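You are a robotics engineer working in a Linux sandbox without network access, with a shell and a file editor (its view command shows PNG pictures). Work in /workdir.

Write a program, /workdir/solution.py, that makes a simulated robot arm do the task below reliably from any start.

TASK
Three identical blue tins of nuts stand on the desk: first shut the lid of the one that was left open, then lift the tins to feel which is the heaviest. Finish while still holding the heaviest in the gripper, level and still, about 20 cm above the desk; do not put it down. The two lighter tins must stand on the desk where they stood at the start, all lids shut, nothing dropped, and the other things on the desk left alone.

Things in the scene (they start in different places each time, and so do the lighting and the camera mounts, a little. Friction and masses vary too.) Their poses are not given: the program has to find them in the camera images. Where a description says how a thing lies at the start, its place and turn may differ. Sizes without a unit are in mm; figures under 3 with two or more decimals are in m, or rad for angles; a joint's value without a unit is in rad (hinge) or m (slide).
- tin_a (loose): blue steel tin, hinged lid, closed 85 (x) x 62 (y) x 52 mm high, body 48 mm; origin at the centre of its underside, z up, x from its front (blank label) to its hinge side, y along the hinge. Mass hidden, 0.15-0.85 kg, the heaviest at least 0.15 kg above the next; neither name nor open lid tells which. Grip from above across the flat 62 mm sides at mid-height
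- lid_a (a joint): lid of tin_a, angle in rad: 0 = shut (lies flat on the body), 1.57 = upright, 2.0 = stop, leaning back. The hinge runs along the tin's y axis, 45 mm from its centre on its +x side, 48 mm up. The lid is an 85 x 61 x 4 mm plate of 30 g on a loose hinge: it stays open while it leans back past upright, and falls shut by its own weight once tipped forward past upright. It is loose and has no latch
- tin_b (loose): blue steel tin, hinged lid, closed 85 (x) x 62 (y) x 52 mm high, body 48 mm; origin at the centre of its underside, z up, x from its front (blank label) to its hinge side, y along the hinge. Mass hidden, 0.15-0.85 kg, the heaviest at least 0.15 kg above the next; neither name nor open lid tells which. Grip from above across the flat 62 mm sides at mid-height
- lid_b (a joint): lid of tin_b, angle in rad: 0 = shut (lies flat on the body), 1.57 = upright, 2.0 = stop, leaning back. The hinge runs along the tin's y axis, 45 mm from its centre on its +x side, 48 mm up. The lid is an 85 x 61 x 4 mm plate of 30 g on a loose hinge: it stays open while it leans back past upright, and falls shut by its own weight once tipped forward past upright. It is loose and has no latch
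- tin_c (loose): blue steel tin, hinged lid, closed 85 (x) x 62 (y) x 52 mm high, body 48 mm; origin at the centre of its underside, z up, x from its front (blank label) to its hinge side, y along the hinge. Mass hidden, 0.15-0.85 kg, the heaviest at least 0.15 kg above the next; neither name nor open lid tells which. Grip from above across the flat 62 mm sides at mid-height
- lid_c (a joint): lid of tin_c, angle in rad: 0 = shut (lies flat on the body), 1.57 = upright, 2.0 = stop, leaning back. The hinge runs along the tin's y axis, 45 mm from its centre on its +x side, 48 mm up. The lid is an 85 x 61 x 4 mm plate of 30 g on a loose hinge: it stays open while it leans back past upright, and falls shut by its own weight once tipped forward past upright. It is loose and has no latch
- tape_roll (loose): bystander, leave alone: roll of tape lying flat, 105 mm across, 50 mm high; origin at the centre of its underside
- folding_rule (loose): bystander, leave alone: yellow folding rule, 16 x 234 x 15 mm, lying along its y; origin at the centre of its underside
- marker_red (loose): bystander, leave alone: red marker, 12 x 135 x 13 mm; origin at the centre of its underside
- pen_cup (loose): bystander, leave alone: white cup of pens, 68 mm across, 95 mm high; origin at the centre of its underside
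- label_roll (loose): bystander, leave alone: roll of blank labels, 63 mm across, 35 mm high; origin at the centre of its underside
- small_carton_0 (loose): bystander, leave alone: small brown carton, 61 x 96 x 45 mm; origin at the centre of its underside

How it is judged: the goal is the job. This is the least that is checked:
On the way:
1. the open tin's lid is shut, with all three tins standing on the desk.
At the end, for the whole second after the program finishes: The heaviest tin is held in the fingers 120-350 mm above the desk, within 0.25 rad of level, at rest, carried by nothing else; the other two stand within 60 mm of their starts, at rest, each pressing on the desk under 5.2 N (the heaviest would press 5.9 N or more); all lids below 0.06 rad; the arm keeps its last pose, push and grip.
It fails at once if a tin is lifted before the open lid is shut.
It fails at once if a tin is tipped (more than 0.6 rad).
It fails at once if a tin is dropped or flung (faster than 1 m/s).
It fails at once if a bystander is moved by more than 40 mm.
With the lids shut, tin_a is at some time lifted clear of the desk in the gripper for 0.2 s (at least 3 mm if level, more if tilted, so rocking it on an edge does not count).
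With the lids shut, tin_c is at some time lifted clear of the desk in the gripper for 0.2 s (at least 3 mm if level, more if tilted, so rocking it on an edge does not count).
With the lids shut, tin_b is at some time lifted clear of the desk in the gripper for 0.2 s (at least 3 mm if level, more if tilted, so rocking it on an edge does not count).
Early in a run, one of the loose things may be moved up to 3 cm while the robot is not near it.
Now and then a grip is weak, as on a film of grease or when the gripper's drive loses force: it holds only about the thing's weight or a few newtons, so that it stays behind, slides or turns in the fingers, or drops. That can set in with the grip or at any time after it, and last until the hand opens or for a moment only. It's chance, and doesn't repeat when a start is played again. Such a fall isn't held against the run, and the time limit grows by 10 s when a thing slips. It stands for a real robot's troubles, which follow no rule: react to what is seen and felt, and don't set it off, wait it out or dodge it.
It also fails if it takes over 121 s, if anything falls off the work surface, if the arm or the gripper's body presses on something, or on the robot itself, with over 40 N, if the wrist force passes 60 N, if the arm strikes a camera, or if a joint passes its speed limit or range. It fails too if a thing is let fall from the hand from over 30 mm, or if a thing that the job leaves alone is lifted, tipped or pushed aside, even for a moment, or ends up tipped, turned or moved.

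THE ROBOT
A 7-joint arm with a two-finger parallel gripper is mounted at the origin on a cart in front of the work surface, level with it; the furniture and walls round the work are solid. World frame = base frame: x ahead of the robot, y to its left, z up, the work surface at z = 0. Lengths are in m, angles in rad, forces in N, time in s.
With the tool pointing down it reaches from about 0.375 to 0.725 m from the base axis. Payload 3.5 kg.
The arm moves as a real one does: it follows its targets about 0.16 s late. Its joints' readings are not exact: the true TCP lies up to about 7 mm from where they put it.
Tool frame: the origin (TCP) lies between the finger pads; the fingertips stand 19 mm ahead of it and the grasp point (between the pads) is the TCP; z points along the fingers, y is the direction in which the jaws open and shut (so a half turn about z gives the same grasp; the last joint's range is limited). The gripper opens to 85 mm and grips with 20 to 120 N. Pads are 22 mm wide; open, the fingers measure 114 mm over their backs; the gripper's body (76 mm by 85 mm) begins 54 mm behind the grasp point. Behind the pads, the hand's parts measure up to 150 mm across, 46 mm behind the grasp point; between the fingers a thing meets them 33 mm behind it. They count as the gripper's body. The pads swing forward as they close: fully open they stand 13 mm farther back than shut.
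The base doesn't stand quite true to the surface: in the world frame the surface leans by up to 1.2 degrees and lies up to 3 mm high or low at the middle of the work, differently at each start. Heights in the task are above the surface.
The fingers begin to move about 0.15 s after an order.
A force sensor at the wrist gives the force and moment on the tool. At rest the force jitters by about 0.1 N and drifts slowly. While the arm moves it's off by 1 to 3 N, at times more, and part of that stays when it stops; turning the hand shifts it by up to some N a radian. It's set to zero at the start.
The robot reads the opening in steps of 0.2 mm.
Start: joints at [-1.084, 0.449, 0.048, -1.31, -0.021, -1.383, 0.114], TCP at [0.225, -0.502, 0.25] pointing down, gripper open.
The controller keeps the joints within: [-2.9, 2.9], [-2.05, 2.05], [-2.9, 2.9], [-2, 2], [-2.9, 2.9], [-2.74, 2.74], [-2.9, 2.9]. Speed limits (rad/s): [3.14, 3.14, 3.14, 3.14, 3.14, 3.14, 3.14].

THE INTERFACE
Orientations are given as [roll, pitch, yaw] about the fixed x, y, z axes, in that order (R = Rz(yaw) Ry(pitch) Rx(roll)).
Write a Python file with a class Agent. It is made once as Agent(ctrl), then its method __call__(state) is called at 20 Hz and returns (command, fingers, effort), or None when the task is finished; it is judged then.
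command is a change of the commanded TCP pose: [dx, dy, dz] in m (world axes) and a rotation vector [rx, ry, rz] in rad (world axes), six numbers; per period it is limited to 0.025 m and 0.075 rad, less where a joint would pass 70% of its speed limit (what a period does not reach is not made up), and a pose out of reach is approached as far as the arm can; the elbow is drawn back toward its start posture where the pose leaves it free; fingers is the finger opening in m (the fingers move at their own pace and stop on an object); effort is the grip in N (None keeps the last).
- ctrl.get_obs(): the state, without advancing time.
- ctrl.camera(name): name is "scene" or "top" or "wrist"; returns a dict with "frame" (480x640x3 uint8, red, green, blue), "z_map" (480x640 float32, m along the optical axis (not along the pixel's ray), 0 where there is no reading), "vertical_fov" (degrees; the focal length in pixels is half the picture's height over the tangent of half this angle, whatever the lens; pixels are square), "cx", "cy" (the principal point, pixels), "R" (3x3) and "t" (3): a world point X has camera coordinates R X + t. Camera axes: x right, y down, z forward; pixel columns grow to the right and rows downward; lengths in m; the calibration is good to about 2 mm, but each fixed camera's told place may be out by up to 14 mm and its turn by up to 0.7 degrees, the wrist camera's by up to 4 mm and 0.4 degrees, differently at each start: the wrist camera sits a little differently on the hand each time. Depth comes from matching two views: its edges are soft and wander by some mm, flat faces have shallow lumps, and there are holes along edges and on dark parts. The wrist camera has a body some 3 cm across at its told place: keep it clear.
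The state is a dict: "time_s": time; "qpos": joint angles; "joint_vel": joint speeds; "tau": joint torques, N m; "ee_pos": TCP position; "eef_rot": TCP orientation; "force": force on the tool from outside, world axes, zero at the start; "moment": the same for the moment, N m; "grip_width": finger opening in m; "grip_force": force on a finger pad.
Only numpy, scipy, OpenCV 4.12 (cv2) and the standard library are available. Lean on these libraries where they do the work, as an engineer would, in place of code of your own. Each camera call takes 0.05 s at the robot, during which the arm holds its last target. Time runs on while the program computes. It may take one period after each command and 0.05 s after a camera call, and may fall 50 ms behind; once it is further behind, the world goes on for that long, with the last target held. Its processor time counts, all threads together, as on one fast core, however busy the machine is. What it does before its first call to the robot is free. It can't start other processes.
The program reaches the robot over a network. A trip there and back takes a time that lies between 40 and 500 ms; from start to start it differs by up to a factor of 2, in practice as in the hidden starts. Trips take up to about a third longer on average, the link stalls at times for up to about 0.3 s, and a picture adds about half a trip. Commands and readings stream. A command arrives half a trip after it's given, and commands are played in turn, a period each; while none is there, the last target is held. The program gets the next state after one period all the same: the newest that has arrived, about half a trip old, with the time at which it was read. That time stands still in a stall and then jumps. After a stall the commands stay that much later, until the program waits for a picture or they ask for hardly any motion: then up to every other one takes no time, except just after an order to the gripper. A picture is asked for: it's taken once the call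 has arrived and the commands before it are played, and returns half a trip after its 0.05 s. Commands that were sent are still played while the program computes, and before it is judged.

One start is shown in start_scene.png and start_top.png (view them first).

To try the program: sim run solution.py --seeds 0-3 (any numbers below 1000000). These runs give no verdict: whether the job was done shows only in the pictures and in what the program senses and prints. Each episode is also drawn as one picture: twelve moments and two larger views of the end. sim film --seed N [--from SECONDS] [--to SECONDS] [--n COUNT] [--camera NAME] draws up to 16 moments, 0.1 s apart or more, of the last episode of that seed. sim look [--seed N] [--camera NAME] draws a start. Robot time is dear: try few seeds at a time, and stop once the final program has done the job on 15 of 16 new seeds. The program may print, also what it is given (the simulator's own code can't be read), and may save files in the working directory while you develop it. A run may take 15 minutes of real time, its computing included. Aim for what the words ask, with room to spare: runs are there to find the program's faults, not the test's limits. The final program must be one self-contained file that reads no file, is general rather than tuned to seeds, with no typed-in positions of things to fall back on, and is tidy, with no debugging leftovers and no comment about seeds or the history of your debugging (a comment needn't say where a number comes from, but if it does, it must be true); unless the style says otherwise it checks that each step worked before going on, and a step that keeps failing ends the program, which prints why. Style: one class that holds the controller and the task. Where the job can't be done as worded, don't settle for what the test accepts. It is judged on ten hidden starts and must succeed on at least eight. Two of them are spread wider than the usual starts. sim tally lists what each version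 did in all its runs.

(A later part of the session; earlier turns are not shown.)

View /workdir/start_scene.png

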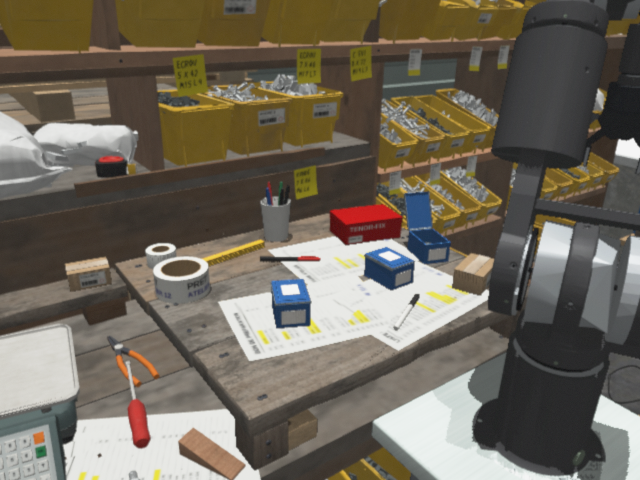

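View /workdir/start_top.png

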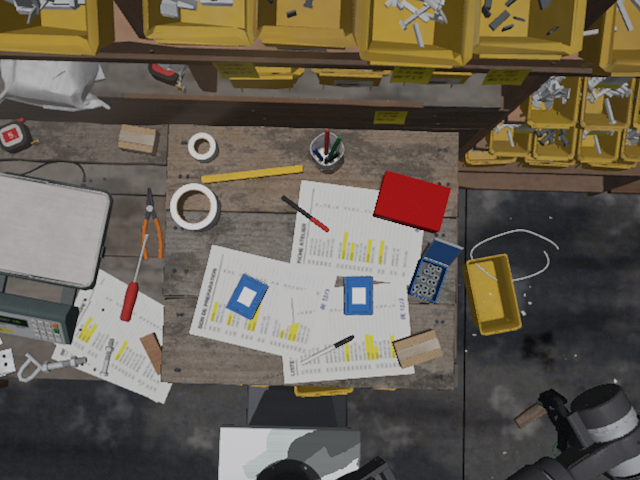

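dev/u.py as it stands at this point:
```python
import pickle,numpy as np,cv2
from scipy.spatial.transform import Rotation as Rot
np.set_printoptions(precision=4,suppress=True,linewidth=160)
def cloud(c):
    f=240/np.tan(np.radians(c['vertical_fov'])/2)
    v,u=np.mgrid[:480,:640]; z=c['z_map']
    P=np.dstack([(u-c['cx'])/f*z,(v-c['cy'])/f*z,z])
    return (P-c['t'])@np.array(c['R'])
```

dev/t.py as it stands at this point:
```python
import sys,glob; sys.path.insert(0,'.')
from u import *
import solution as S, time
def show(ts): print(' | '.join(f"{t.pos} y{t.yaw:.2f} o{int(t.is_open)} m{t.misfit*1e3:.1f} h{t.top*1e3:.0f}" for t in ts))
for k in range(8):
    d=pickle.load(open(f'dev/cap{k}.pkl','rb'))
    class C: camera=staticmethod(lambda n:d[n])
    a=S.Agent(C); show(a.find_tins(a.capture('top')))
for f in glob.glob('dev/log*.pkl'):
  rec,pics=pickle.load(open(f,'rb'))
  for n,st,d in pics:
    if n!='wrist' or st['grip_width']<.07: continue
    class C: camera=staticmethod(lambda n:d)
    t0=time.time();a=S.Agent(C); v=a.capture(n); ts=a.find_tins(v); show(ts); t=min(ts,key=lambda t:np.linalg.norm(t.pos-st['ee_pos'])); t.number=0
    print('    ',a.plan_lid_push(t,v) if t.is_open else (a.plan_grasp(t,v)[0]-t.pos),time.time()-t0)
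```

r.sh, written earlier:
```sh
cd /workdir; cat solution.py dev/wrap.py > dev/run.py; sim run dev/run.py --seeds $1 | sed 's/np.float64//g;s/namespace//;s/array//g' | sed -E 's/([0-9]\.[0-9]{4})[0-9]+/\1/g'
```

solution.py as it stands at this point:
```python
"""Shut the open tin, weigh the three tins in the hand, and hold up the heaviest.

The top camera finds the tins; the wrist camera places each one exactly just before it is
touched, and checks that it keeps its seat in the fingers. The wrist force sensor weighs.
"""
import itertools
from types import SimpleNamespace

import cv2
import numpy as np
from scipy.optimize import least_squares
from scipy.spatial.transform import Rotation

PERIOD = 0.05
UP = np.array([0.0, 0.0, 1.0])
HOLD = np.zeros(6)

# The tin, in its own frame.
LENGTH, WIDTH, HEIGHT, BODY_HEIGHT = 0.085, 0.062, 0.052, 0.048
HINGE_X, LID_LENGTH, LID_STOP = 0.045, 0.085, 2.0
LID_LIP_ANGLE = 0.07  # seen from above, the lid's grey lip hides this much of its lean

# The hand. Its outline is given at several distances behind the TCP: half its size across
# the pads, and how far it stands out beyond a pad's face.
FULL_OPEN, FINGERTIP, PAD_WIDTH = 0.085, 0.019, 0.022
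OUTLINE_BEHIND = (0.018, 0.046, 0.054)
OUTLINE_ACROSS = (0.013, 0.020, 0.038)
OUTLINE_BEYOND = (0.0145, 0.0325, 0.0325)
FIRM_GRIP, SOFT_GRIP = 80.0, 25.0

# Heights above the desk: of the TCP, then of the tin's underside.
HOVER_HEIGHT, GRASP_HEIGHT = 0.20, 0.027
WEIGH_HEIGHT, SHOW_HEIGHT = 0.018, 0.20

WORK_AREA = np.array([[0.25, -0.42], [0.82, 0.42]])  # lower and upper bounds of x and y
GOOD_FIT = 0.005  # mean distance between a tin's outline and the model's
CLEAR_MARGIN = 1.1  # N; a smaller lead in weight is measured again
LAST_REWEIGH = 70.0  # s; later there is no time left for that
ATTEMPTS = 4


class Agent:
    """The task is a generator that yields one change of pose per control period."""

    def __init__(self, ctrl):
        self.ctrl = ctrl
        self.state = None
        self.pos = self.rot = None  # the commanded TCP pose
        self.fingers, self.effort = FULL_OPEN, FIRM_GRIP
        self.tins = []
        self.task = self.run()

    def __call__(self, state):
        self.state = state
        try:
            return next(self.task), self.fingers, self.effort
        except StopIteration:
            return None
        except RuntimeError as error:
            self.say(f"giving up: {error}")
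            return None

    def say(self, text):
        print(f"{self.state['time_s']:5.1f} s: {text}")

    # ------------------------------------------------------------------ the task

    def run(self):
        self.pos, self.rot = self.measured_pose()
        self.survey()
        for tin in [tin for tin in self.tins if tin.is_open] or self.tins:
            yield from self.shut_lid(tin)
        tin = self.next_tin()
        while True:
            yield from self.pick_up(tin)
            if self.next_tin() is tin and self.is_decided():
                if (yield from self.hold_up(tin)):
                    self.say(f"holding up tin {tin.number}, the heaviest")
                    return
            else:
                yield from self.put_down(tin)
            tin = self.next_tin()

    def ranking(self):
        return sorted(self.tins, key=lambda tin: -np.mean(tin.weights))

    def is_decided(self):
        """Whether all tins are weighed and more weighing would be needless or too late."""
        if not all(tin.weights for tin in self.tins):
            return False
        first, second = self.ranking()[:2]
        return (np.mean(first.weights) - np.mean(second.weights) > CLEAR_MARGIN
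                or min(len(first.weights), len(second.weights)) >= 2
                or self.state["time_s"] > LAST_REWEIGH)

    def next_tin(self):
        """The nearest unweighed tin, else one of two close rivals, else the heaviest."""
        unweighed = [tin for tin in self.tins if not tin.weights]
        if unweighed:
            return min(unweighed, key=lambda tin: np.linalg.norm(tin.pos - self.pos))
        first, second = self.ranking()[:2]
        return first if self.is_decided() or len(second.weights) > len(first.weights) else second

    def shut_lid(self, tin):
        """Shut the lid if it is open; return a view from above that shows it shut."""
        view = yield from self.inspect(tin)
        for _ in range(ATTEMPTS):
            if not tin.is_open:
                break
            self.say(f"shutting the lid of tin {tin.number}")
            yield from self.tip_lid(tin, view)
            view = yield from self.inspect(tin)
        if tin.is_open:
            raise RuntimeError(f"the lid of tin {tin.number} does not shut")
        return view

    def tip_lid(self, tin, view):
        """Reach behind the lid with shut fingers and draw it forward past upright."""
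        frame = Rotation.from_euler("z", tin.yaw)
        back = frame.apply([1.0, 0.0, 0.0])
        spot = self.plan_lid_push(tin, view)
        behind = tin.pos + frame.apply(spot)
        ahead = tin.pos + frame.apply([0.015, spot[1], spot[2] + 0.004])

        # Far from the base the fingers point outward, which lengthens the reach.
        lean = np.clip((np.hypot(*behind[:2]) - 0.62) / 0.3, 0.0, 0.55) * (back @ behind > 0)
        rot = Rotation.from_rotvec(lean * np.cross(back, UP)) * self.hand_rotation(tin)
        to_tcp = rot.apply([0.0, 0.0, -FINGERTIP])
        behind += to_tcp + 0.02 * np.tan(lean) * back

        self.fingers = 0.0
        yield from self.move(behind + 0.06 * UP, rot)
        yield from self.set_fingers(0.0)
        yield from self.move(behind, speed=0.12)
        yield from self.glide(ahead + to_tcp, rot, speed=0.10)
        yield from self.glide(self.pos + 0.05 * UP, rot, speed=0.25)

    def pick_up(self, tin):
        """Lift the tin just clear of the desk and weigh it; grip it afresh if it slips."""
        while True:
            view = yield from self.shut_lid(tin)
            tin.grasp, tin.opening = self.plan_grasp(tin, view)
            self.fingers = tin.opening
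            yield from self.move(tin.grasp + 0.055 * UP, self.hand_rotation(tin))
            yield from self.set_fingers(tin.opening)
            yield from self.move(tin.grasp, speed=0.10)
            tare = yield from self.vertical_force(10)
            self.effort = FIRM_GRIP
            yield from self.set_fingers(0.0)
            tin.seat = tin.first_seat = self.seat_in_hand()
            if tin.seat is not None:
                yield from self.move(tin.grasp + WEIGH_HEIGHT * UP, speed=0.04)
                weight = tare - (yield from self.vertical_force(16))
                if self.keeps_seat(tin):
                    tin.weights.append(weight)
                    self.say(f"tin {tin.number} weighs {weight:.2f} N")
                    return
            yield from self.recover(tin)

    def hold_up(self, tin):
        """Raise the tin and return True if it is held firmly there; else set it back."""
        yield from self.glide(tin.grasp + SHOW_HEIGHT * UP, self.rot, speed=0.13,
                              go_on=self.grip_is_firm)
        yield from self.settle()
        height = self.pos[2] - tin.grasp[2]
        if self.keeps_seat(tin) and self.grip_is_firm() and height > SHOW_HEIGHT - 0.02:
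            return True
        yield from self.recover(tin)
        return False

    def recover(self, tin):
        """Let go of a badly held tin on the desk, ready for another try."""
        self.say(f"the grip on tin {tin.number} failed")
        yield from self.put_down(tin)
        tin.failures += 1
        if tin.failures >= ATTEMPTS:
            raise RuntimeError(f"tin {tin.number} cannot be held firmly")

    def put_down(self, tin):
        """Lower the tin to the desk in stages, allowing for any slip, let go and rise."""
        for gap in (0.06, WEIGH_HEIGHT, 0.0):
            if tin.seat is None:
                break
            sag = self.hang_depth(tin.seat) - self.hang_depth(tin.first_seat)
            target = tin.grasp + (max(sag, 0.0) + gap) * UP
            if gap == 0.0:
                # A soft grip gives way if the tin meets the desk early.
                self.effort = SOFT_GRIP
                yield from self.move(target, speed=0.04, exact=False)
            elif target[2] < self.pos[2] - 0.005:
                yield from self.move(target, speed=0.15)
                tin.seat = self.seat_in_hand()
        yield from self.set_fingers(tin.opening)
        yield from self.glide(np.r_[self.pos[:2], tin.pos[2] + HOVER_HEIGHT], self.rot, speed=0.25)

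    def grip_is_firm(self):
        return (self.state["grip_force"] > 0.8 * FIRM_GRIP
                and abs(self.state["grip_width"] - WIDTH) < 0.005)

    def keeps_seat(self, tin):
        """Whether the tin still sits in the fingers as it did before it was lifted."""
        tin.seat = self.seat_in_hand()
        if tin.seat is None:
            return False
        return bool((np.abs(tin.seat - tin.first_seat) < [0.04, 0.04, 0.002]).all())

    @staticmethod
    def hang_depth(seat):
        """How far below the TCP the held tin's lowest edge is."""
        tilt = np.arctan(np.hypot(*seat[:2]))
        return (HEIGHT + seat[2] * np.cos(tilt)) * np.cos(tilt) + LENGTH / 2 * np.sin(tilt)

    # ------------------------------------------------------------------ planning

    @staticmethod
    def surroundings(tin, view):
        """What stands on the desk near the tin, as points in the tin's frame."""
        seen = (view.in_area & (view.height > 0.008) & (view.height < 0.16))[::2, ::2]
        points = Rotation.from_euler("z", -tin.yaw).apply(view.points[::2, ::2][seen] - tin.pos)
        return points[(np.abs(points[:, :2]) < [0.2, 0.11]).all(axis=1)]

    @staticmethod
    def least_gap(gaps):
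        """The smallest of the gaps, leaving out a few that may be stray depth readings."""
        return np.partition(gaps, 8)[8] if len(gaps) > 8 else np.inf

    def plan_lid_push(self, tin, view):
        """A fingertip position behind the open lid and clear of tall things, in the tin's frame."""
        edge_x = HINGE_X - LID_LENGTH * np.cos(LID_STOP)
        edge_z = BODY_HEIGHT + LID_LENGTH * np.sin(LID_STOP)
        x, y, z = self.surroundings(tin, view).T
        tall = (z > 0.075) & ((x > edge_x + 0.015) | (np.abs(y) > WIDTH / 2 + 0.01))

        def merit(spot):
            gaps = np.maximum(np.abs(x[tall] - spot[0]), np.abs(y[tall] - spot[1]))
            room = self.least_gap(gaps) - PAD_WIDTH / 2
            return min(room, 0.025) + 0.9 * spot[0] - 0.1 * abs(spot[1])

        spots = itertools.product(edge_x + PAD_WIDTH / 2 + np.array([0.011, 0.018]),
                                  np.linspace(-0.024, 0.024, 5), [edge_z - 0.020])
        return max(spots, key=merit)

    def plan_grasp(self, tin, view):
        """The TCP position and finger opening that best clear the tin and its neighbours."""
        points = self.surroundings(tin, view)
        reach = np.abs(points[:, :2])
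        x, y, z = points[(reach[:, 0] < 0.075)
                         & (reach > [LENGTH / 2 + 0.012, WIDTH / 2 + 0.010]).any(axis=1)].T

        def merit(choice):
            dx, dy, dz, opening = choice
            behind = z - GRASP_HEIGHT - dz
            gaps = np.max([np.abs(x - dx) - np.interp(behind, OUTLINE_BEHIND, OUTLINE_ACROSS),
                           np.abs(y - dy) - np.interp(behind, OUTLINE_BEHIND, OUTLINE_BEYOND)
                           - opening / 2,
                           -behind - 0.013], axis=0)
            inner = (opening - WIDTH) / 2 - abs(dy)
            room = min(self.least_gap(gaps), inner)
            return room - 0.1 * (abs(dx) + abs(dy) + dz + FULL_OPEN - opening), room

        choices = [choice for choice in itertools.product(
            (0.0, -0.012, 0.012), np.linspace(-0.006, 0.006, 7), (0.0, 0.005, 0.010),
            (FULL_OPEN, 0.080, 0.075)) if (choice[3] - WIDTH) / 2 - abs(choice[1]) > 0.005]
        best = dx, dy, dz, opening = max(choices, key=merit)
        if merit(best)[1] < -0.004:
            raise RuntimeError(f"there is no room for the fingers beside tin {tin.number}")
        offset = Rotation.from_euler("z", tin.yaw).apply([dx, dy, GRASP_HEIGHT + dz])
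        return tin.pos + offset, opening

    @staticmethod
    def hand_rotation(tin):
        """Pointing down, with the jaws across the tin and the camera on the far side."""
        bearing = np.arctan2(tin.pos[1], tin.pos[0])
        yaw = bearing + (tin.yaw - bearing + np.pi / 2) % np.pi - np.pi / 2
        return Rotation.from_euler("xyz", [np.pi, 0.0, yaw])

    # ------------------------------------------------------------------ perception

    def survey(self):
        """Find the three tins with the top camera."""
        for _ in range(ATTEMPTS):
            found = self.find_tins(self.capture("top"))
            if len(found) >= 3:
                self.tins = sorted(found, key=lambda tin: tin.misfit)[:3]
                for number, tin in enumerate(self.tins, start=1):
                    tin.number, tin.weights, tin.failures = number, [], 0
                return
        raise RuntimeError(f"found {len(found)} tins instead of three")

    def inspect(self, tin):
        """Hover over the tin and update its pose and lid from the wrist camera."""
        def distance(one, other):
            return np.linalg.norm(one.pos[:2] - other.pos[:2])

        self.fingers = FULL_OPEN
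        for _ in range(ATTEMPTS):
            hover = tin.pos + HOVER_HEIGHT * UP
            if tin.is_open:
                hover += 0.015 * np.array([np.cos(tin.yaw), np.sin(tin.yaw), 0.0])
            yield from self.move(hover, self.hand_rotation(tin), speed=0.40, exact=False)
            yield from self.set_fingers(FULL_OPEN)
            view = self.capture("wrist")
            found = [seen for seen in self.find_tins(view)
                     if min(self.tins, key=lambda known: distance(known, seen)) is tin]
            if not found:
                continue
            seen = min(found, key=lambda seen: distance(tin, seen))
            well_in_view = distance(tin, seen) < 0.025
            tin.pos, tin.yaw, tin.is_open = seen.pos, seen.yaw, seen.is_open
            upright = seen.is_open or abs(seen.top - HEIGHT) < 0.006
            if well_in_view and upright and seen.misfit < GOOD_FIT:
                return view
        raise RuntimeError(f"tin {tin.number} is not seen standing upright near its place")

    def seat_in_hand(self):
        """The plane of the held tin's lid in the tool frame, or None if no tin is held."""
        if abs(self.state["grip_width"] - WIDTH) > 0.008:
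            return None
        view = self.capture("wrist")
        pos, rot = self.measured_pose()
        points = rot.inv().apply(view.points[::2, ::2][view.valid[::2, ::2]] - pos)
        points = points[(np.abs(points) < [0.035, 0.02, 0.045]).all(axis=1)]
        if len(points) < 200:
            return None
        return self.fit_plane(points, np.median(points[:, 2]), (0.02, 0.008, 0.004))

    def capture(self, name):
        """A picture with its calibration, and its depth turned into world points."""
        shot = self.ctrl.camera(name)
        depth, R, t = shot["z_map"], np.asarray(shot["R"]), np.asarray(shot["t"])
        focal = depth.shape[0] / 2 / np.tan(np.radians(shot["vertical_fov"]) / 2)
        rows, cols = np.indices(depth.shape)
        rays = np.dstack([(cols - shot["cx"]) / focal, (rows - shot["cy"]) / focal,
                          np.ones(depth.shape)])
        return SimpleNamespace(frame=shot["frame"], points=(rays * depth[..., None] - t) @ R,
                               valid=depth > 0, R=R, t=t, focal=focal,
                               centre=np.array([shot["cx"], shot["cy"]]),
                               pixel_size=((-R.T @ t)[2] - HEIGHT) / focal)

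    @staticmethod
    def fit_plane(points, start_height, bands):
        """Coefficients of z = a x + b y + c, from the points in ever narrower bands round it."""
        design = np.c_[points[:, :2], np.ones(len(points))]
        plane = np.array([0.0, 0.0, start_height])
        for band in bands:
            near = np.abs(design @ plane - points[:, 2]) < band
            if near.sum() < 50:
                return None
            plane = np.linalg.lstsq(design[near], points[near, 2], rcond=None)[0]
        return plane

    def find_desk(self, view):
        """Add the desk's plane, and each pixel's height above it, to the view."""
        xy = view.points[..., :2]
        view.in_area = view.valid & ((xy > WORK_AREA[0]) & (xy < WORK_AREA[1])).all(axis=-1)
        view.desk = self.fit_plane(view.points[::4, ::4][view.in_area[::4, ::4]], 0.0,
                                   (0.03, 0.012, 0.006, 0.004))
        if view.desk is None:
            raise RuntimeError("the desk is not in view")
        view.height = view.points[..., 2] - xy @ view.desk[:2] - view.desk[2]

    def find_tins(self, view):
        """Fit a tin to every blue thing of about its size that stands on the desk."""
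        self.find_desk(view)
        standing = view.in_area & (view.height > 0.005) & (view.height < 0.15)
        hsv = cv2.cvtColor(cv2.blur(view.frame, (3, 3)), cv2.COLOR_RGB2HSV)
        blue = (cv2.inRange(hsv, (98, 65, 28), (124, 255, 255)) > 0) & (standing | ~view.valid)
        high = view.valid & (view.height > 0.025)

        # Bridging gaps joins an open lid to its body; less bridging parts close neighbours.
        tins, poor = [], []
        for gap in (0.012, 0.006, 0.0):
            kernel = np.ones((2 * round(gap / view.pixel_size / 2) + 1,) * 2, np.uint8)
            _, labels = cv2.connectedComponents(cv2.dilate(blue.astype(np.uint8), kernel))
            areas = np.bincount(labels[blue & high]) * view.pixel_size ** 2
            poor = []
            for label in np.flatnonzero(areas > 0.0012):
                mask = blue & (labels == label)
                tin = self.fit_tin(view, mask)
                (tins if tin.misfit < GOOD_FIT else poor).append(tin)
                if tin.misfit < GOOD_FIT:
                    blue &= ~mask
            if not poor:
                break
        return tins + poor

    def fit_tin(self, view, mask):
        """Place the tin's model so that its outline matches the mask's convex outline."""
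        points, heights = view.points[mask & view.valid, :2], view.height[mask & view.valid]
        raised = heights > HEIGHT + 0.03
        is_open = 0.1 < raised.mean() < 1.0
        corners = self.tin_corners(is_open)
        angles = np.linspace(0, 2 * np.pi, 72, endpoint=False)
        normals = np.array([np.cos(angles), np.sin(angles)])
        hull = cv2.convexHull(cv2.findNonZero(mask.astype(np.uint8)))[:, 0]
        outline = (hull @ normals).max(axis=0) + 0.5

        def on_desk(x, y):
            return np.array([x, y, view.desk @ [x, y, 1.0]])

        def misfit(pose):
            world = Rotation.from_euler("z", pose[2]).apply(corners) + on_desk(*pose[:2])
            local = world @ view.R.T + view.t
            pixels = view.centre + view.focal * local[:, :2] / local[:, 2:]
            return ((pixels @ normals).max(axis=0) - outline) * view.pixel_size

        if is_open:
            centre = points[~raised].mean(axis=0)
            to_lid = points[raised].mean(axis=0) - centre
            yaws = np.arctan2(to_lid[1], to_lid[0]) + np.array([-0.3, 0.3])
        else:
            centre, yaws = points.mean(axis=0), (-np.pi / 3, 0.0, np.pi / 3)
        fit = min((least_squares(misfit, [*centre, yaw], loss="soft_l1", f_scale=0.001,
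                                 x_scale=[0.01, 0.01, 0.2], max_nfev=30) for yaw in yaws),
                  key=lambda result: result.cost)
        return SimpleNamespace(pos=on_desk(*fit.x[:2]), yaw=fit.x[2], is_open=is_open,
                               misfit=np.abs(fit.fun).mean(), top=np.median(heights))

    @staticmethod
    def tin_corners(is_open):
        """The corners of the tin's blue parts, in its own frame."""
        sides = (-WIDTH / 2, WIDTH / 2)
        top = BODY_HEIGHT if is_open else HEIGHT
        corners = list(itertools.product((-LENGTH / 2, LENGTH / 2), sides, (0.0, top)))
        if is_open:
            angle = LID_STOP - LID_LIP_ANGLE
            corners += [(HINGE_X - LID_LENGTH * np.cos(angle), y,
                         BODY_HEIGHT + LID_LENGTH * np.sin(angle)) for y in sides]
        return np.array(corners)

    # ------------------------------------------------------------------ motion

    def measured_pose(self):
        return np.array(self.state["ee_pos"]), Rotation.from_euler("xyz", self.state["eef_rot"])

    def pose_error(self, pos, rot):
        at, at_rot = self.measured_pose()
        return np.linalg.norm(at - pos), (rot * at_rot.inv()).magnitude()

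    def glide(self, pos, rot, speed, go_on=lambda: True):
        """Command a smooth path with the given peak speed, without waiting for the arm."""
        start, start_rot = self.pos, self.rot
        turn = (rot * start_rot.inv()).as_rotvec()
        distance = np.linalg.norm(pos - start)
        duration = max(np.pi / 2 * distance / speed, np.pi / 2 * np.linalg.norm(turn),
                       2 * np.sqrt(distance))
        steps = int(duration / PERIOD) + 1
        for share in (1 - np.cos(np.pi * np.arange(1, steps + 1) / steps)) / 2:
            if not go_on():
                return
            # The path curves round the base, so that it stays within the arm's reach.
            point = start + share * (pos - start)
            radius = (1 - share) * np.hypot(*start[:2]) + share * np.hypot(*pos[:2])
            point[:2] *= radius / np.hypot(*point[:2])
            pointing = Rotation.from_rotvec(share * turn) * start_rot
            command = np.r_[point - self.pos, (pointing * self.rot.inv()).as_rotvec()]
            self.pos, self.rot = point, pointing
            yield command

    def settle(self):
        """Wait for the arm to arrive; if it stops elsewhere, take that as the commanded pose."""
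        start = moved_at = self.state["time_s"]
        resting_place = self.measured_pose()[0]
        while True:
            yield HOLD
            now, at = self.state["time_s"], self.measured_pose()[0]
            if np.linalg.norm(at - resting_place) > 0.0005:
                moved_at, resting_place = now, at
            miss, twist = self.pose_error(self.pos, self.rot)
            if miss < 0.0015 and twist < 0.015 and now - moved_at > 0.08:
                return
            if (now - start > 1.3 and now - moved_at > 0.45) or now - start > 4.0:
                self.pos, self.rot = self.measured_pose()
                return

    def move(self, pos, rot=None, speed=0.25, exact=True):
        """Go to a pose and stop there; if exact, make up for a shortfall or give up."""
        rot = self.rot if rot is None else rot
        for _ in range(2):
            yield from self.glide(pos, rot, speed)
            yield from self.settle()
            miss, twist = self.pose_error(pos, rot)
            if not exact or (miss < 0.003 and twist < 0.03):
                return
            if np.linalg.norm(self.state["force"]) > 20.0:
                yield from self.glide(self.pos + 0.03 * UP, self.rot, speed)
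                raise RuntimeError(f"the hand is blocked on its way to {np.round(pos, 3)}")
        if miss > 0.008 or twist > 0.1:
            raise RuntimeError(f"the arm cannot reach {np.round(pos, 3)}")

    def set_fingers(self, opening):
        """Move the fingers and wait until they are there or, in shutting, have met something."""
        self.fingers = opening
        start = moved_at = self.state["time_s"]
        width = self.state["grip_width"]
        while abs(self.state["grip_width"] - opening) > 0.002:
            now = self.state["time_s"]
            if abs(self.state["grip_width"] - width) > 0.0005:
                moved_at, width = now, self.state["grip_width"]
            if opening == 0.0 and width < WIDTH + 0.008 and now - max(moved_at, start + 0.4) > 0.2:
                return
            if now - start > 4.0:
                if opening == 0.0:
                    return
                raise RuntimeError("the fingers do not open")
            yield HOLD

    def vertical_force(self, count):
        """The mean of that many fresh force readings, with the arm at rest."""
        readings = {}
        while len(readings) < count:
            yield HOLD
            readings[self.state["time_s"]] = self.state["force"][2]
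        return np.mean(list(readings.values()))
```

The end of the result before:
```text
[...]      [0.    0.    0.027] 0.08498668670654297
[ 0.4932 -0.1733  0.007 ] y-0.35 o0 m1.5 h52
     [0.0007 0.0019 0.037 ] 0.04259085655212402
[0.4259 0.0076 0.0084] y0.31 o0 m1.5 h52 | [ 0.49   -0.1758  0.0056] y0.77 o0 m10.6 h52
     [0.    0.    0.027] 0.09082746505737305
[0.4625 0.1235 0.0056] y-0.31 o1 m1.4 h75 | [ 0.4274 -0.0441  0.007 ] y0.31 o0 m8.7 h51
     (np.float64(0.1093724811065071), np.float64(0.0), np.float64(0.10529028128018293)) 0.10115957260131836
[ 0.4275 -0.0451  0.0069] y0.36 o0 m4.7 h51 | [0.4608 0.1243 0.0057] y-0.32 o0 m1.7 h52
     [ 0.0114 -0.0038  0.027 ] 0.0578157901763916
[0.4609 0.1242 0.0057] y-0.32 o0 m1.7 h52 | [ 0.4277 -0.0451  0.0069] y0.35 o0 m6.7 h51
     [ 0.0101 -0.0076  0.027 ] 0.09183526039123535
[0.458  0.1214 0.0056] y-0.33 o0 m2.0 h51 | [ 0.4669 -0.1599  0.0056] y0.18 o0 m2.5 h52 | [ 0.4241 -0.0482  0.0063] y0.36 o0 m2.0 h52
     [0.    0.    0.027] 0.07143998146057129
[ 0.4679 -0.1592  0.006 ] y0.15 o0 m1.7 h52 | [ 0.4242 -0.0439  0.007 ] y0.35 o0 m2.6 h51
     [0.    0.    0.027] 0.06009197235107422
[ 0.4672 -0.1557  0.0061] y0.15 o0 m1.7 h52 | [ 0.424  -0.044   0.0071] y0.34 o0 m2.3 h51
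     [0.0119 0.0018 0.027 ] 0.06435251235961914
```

```bash
cd /workdir; cat > dev/h.py <<'E'
import sys,glob; sys.path.insert(0,'.')
from u import *
import solution as S, time
o=[]
for f in sys.argv[1:]:
  rec,pics=pickle.load(open(f,'rb'))
  for n,st,d in pics:
    if n!='wrist' or st['grip_width']<.07: continue
    class C: camera=staticmethod(lambda n:d)
    a=S.Agent(C); v=a.capture(n); ts=a.find_tins(v); t=min(ts,key=lambda t:np.linalg.norm(t.pos-st['ee_pos'])); t.number=0
    P=a.surroundings(t,v); im=np.zeros((440,440,3),'u1'); P=P[np.argsort(P[:,2])]
    col=cv2.applyColorMap(np.clip(P[:,2]/.07*255,0,255).astype('u1')[None],cv2.COLORMAP_TURBO)[0]
    for p,c in zip(P,col): cv2.circle(im,(int(220-p[1]*2000),int(220-p[0]*2000)),1,c.tolist(),-1)
    cv2.rectangle(im,(220-62,220-85),(220+62,220+85),(255,255,255))
    if not t.is_open:
        g,w=a.plan_grasp(t,v); g=Rot.from_euler('z',-t.yaw).apply(g-t.pos)
        for s in(1,-1): cv2.rectangle(im,(int(220-(g[1]+s*w/2)*2000),int(220-g[0]*2000-22)),(int(220-(g[1]+s*(w/2+.0145))*2000),int(220-g[0]*2000+22)),(255,0,255))
        cv2.putText(im,f'{g*1000} {w}',(5,15),0,.45,(255,255,255))
    o.append(im)
while len(o)%4:o.append(o[0]*0)
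cv2.imwrite('dev/o.png',np.vstack([np.hstack(o[i:i+4]) for i in range(0,len(o),4)]))
E
python3 dev/h.py dev/log*pkl
```

View /workdir/dev/o.png

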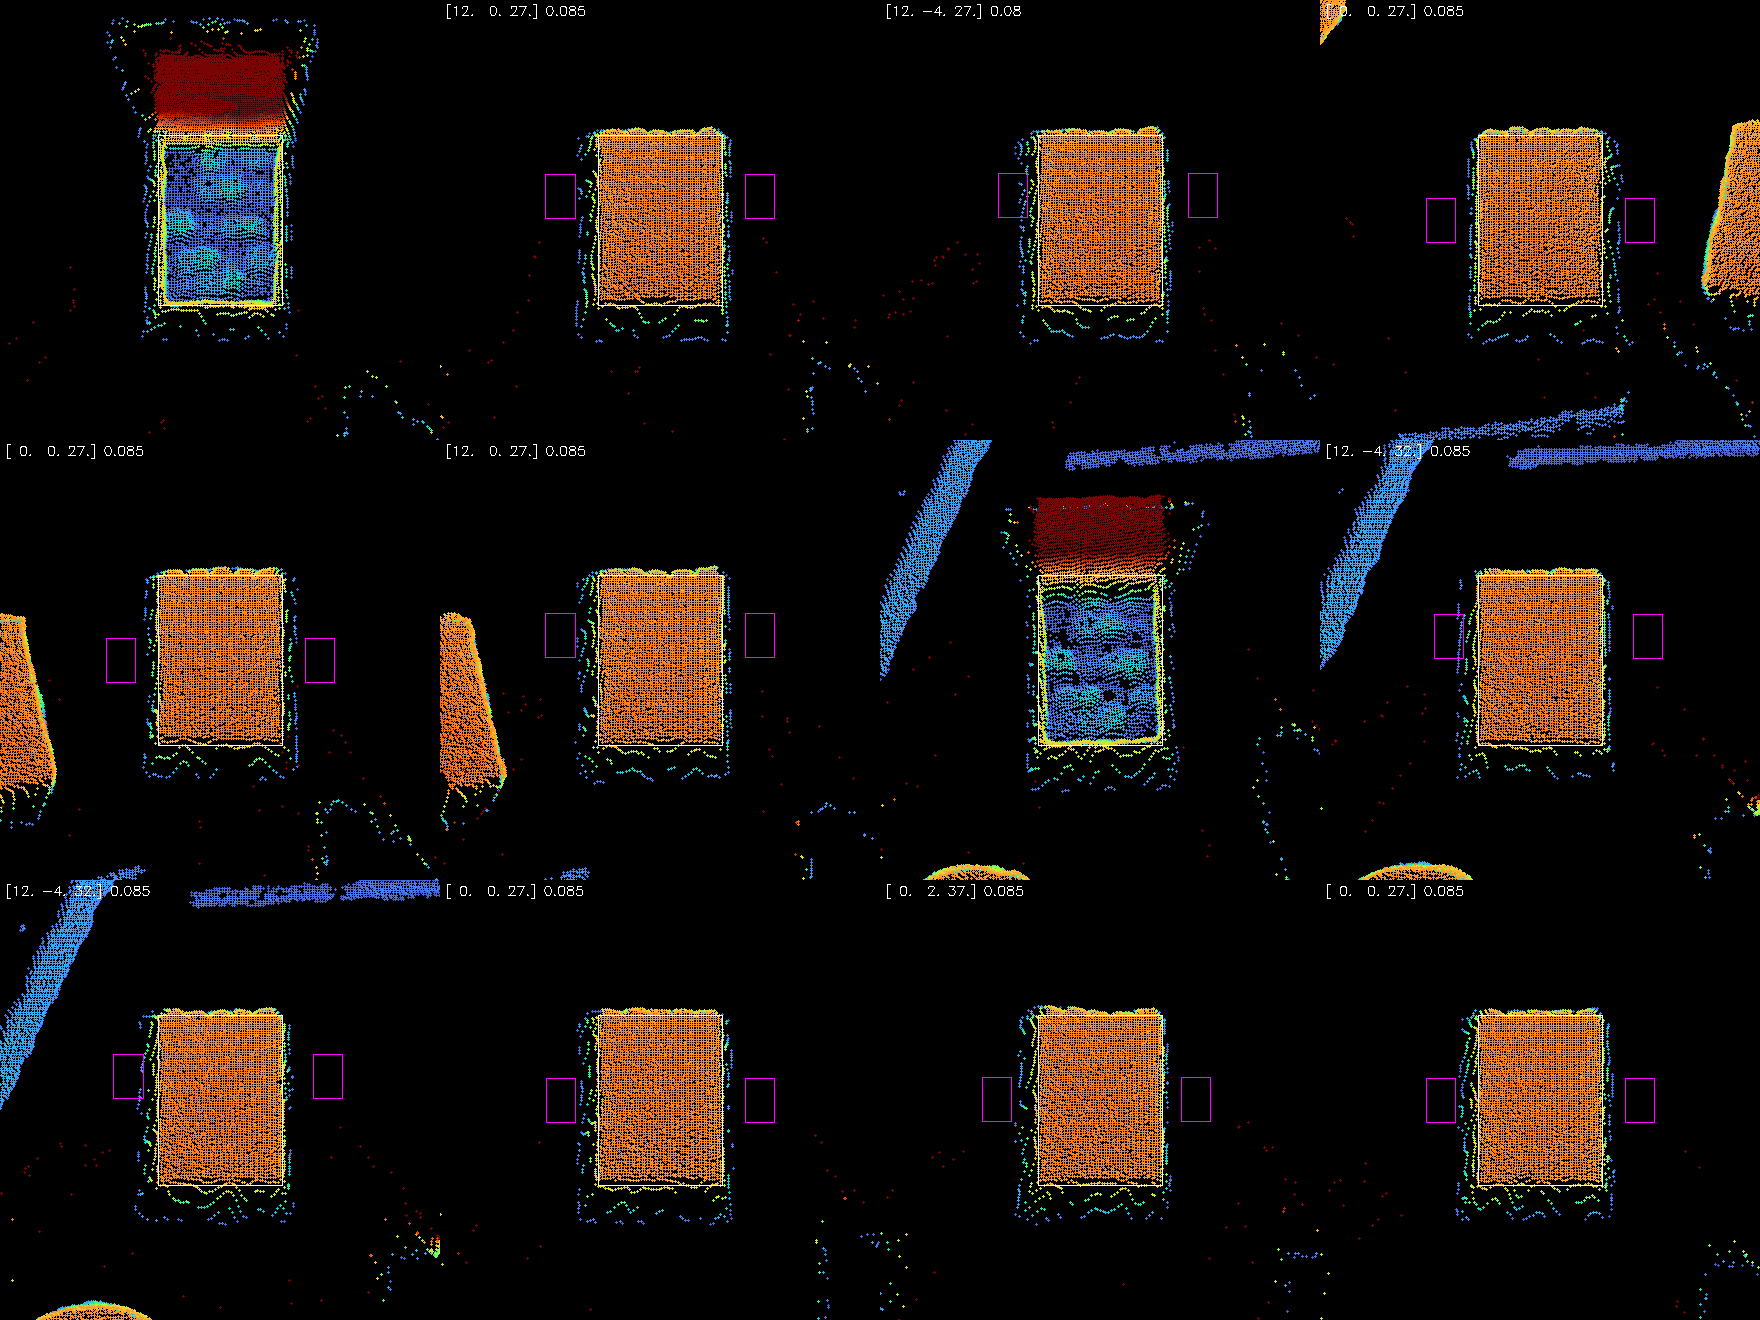

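```bash
cd /workdir; python3 - <<'E'
s=open('solution.py').read()
s=s.replace('''    def surroundings(tin, view):
        """What stands on the desk near the tin, as points in the tin's frame."""
        seen = (view.in_area & (view.height > 0.008) & (view.height < 0.16))[::2, ::2]
''','''    def surroundings(tin, view, pixels):
        """What those pixels show standing on the desk near the tin, in the tin's frame."""
        seen = (pixels & (view.height > 0.008) & (view.height < 0.16))[::2, ::2]
''')
s=s.replace("x, y, z = self.surroundings(tin, view).T","x, y, z = self.surroundings(tin, view, view.in_area).T")
s=s.replace('''        points = self.surroundings(tin, view)
''','''        # Depth is smeared across edges, which puts false points in mid-air.
        smear = cv2.morphologyEx(view.height, cv2.MORPH_GRADIENT, np.ones((3, 3), np.uint8))
        points = self.surroundings(tin, view, view.in_area & (smear < 0.005))
''')
s=s.replace("WIDTH / 2 + 0.010]","WIDTH / 2 + 0.013]").replace("LENGTH / 2 + 0.012,","LENGTH / 2 + 0.022,")
open('solution.py','w').write(s)
E
sed -i 's/P=a.surroundings(t,v)/P=a.surroundings(t,v,v.in_area\&(cv2.morphologyEx(v.height,cv2.MORPH_GRADIENT,np.ones((3,3),"u1"))<.005))/' dev/h.py
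python3 dev/t.py | grep '^   '; mkdir dev/old; mv dev/log*pkl dev/old; sh dev/r.sh 33,36,39,24
```

```text
     (np.float64(0.1093724811065071), np.float64(0.0), np.float64(0.10529028128018293)) 0.10932087898254395
     [0.    0.    0.027] 0.0844879150390625
     [0.    0.    0.027] 0.06399369239807129
     [0.    0.    0.027] 0.09331250190734863
     [0.    0.    0.027] 0.04811429977416992
     [0.    0.    0.027] 0.09956240653991699
     (np.float64(0.1093724811065071), np.float64(0.0), np.float64(0.10529028128018293)) 0.12206673622131348
     [0.    0.    0.027] 0.08661055564880371
     [0.    0.    0.027] 0.1419663429260254
     [0.    0.    0.027] 0.09576582908630371
     [0.    0.    0.027] 0.06745219230651855
     [0.    0.    0.027] 0.07346510887145996
seed 33: ran (60.13 s, 0.14 s of it while the program computed)
  peaks (forces smoothed over 0.04 s; joint_speed as a share of its limit): {'wrist_N': 14.18, 'joint_speed': 0.34}
  printed:
      0.0 s:    [0.5983 0.2094 0.0035] y-0.48 o1 m0.9 h30 | [ 0.5148 -0.0445  0.0062] y-0.29 o0 m1.0 h49 | [ 0.4001 -0.2444  0.0092] y-0.19 o0 m2.1 h48
      4.9 s:    [0.6024 0.203  0.0003] y-0.46 o1 m1.1 h61
      4.9 s: shutting the lid of tin 1
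      4.9 s:    push [0.1094 0.     0.1053]
     11.9 s:    [0.6018 0.204  0.0005] y-0.46 o0 m1.0 h52
     13.1 s:    [0.6016 0.2039 0.0004] y-0.46 o0 m1.0 h52
     19.9 s:    seat [ 0.0245 -0.009  -0.0263] d [-0.0035  0.0007  0.0001] F88
     19.9 s: tin 1 weighs 4.58 N
     24.6 s:    [ 0.5169 -0.049   0.0026] y-0.30 o0 m1.0 h52
     31.7 s:    seat [ 0.0263 -0.007  -0.026 ] d [-0.0019 -0.0001  0.0001] F89
     31.7 s: tin 2 weighs 7.90 N
     36.5 s:    [ 0.4106 -0.2327  0.0047] y-0.23 o0 m1.0 h52
     43.5 s:    seat [ 0.0299 -0.0071 -0.0261] d [-0.0026  0.0004  0.0001] F88
     43.5 s: tin 3 weighs 1.54 N
     48.5 s:    [ 0.5174 -0.0484  0.0026] y-0.30 o0 m1.2 h52
     55.4 s:    seat [ 0.0264 -0.007  -0.026 ] d [-0.0027  0.006   0.0003] F89
     55.4 s: tin 2 weighs 7.81 N
     58.4 s:    seat [ 0.0264 -0.007  -0.026 ] d [-0.0032  0.0067  0.0002] F89
     58.4 s: holding up tin 2, the heaviest
    /workdir/dev/log_5149390065.pkl
seed 36: ran (59.39 s, 0.47 s of it while the program computed)
  peaks (forces smoothed over 0.04 s; joint_speed as a share of its limit): {'wrist_N': 13.17, 'joint_speed': 0.2}
  printed:
      0.0 s:    [ 0.5133 -0.1311  0.0016] y-0.02 o1 m1.4 h57 | [ 0.5029 -0.0122  0.0015] y-0.14 o0 m1.0 h50 | [0.4868 0.0836 0.0016] y-0.10 o0 m1.6 h46
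      4.1 s:    [ 0.5013 -0.112   0.0045] y-0.10 o1 m1.5 h46
      4.1 s: shutting the lid of tin 2
      4.1 s:    push [0.1094 0.     0.1053]
     11.3 s:    [ 0.5001 -0.1107  0.0046] y-0.06 o0 m1.8 h52
     13.3 s:    [ 0.5005 -0.1107  0.0046] y-0.06 o0 m1.3 h52
     13.3 s:    grasp [0.    0.    0.032] 0.085
     20.3 s:    seat [ 0.0205 -0.0052 -0.0209] d [-0.0016  0.0003 -0.    ] F89
     20.3 s: tin 2 weighs 3.54 N
     25.1 s:    [ 0.5078 -0.0108  0.0041] y-0.15 o0 m1.3 h52
     25.1 s:    grasp [-0.    -0.004  0.032] 0.085
     32.2 s:    seat [ 0.0205  0.0001 -0.021 ] d [-0.0058  0.0002  0.0027] F89
     32.2 s: the grip on tin 1 failed
     36.1 s:    [ 0.5083 -0.0151  0.0042] y-0.15 o0 m1.4 h52
     36.1 s:    grasp [0.    0.    0.032] 0.08
     43.1 s:    seat [ 0.0205 -0.0058 -0.0207] d [-0.0025 -0.0004  0.0001] F88
     43.1 s: tin 1 weighs 1.32 N
     47.6 s:    [0.4923 0.084  0.0039] y-0.11 o0 m1.4 h52
     47.6 s:    grasp [-0.     0.002  0.032] 0.085
     54.6 s:    seat [ 0.0193 -0.0034 -0.0206] d [-0.0003 -0.0004  0.    ] F89
     54.6 s: tin 3 weighs 7.13 N
     57.6 s:    seat [ 0.0193 -0.0034 -0.0206] d [-0.0012 -0.0003 -0.0002] F89
     57.6 s: holding up tin 3, the heaviest
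    /workdir/dev/log_5149184252.pkl
seed 39: ran (48.29 s, 0.12 s of it while the program computed)
  peaks (forces smoothed over 0.04 s; joint_speed as a share of its limit): {'wrist_N': 15.97, 'joint_speed': 0.32}
  printed:
      0.0 s:    [0.5107 0.1878 0.0001] y-0.26 o0 m2.2 h50 | [ 0.4355 -0.3101 -0.0037] y-0.21 o1 m1.2 h43 | [ 0.4565  0.0264 -0.0017] y-0.35 o0 m1.9 h48
      3.2 s:    [ 0.4276 -0.3085 -0.0006] y-0.26 o1 m1.3 h52
      3.2 s: shutting the lid of tin 1
      3.2 s:    push [0.1094 0.     0.1053]
      9.5 s:    [ 0.4281 -0.3077 -0.0006] y-0.24 o0 m1.1 h52
     10.9 s:    [ 0.4277 -0.3074 -0.0007] y-0.24 o0 m1.3 h52
     18.1 s:    seat [ 0.0064  0.0118 -0.0256] d [-0.0027  0.0015  0.    ] F89
     18.1 s: tin 1 weighs 4.45 N
     23.3 s:    [0.451  0.027  0.0047] y-0.38 o0 m1.6 h52
     31.0 s:    seat [ 0.0061  0.0136 -0.025 ] d [ 0.0008  0.0014 -0.0001] F89
     31.0 s: tin 2 weighs 1.47 N
     36.0 s:    [0.5265 0.1846 0.0084] y-0.29 o0 m1.0 h52
     43.3 s:    seat [ 0.0043  0.0125 -0.0256] d [ 0.0004 -0.002   0.    ] F91
     43.3 s: tin 3 weighs 7.17 N
     46.4 s:    seat [ 0.0043  0.0125 -0.0256] d [ 0.0002 -0.0005 -0.0001] F91
     46.4 s: holding up tin 3, the heaviest
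    /workdir/dev/log_5133810265.pkl
seed 24: ran (61.18 s, 0.11 s of it while the program computed)
  peaks (forces smoothed over 0.04 s; joint_speed as a share of its limit): {'wrist_N': 20.54, 'joint_speed': 0.41}
  printed:
      0.0 s:    [ 0.5214 -0.226  -0.0118] y0.15 o1 m1.9 h64 | [ 0.4373  0.0705 -0.0065] y-0.35 o0 m1.4 h49 | [ 0.3991  0.256  -0.0031] y-0.04 o0 m3.1 h49
      3.7 s:    [ 0.5292 -0.2404  0.0007] y0.10 o1 m1.7 h63
      3.7 s: shutting the lid of tin 2
      3.7 s:    push [0.1094 0.     0.1053]
     10.0 s:    [ 0.5298 -0.2396  0.001 ] y0.10 o0 m1.4 h52
     11.2 s:    [ 0.5292 -0.2397  0.0009] y0.10 o0 m1.6 h52
     18.1 s:    seat [ 0.0024  0.0161 -0.0253] d [ 0.0001  0.0013 -0.    ] F90
     18.1 s: tin 2 weighs 3.37 N
     23.6 s:    [0.4512 0.0527 0.0041] y-0.36 o0 m1.2 h52
     31.0 s:    seat [ 0.0053  0.0236 -0.0246] d [-0.0004  0.0011  0.    ] F89
     31.0 s: tin 1 weighs 7.30 N
     35.8 s:    [0.438  0.2351 0.0068] y-0.03 o0 m1.2 h52
     37.2 s:    [0.4374 0.2352 0.0069] y-0.03 o0 m1.6 h52
     44.5 s:    seat [ 0.0011  0.0197 -0.0252] d [-0.0038 -0.0011 -0.    ] F89
     44.5 s: tin 3 weighs 2.21 N
     49.1 s:    [0.4525 0.0559 0.0043] y-0.36 o0 m1.6 h52
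     56.3 s:    seat [ 0.0049  0.0259 -0.0247] d [-0.0021 -0.0019  0.0001] F88
     56.3 s: tin 1 weighs 7.66 N
     59.4 s:    seat [ 0.0049  0.0259 -0.0247] d [-0.0015  0.0002 -0.0002] F88
     59.4 s: holding up tin 1, the heaviest
    /workdir/dev/log_5152297129.pkl
seed 24 drawn, picture: /workdir/pics/film_14_24.png
seed 33 drawn, picture: /workdir/pics/film_14_33.png
seed 36 drawn, picture: /workdir/pics/film_14_36.png
seed 39 drawn, picture: /workdir/pics/film_14_39.png
4 run
```

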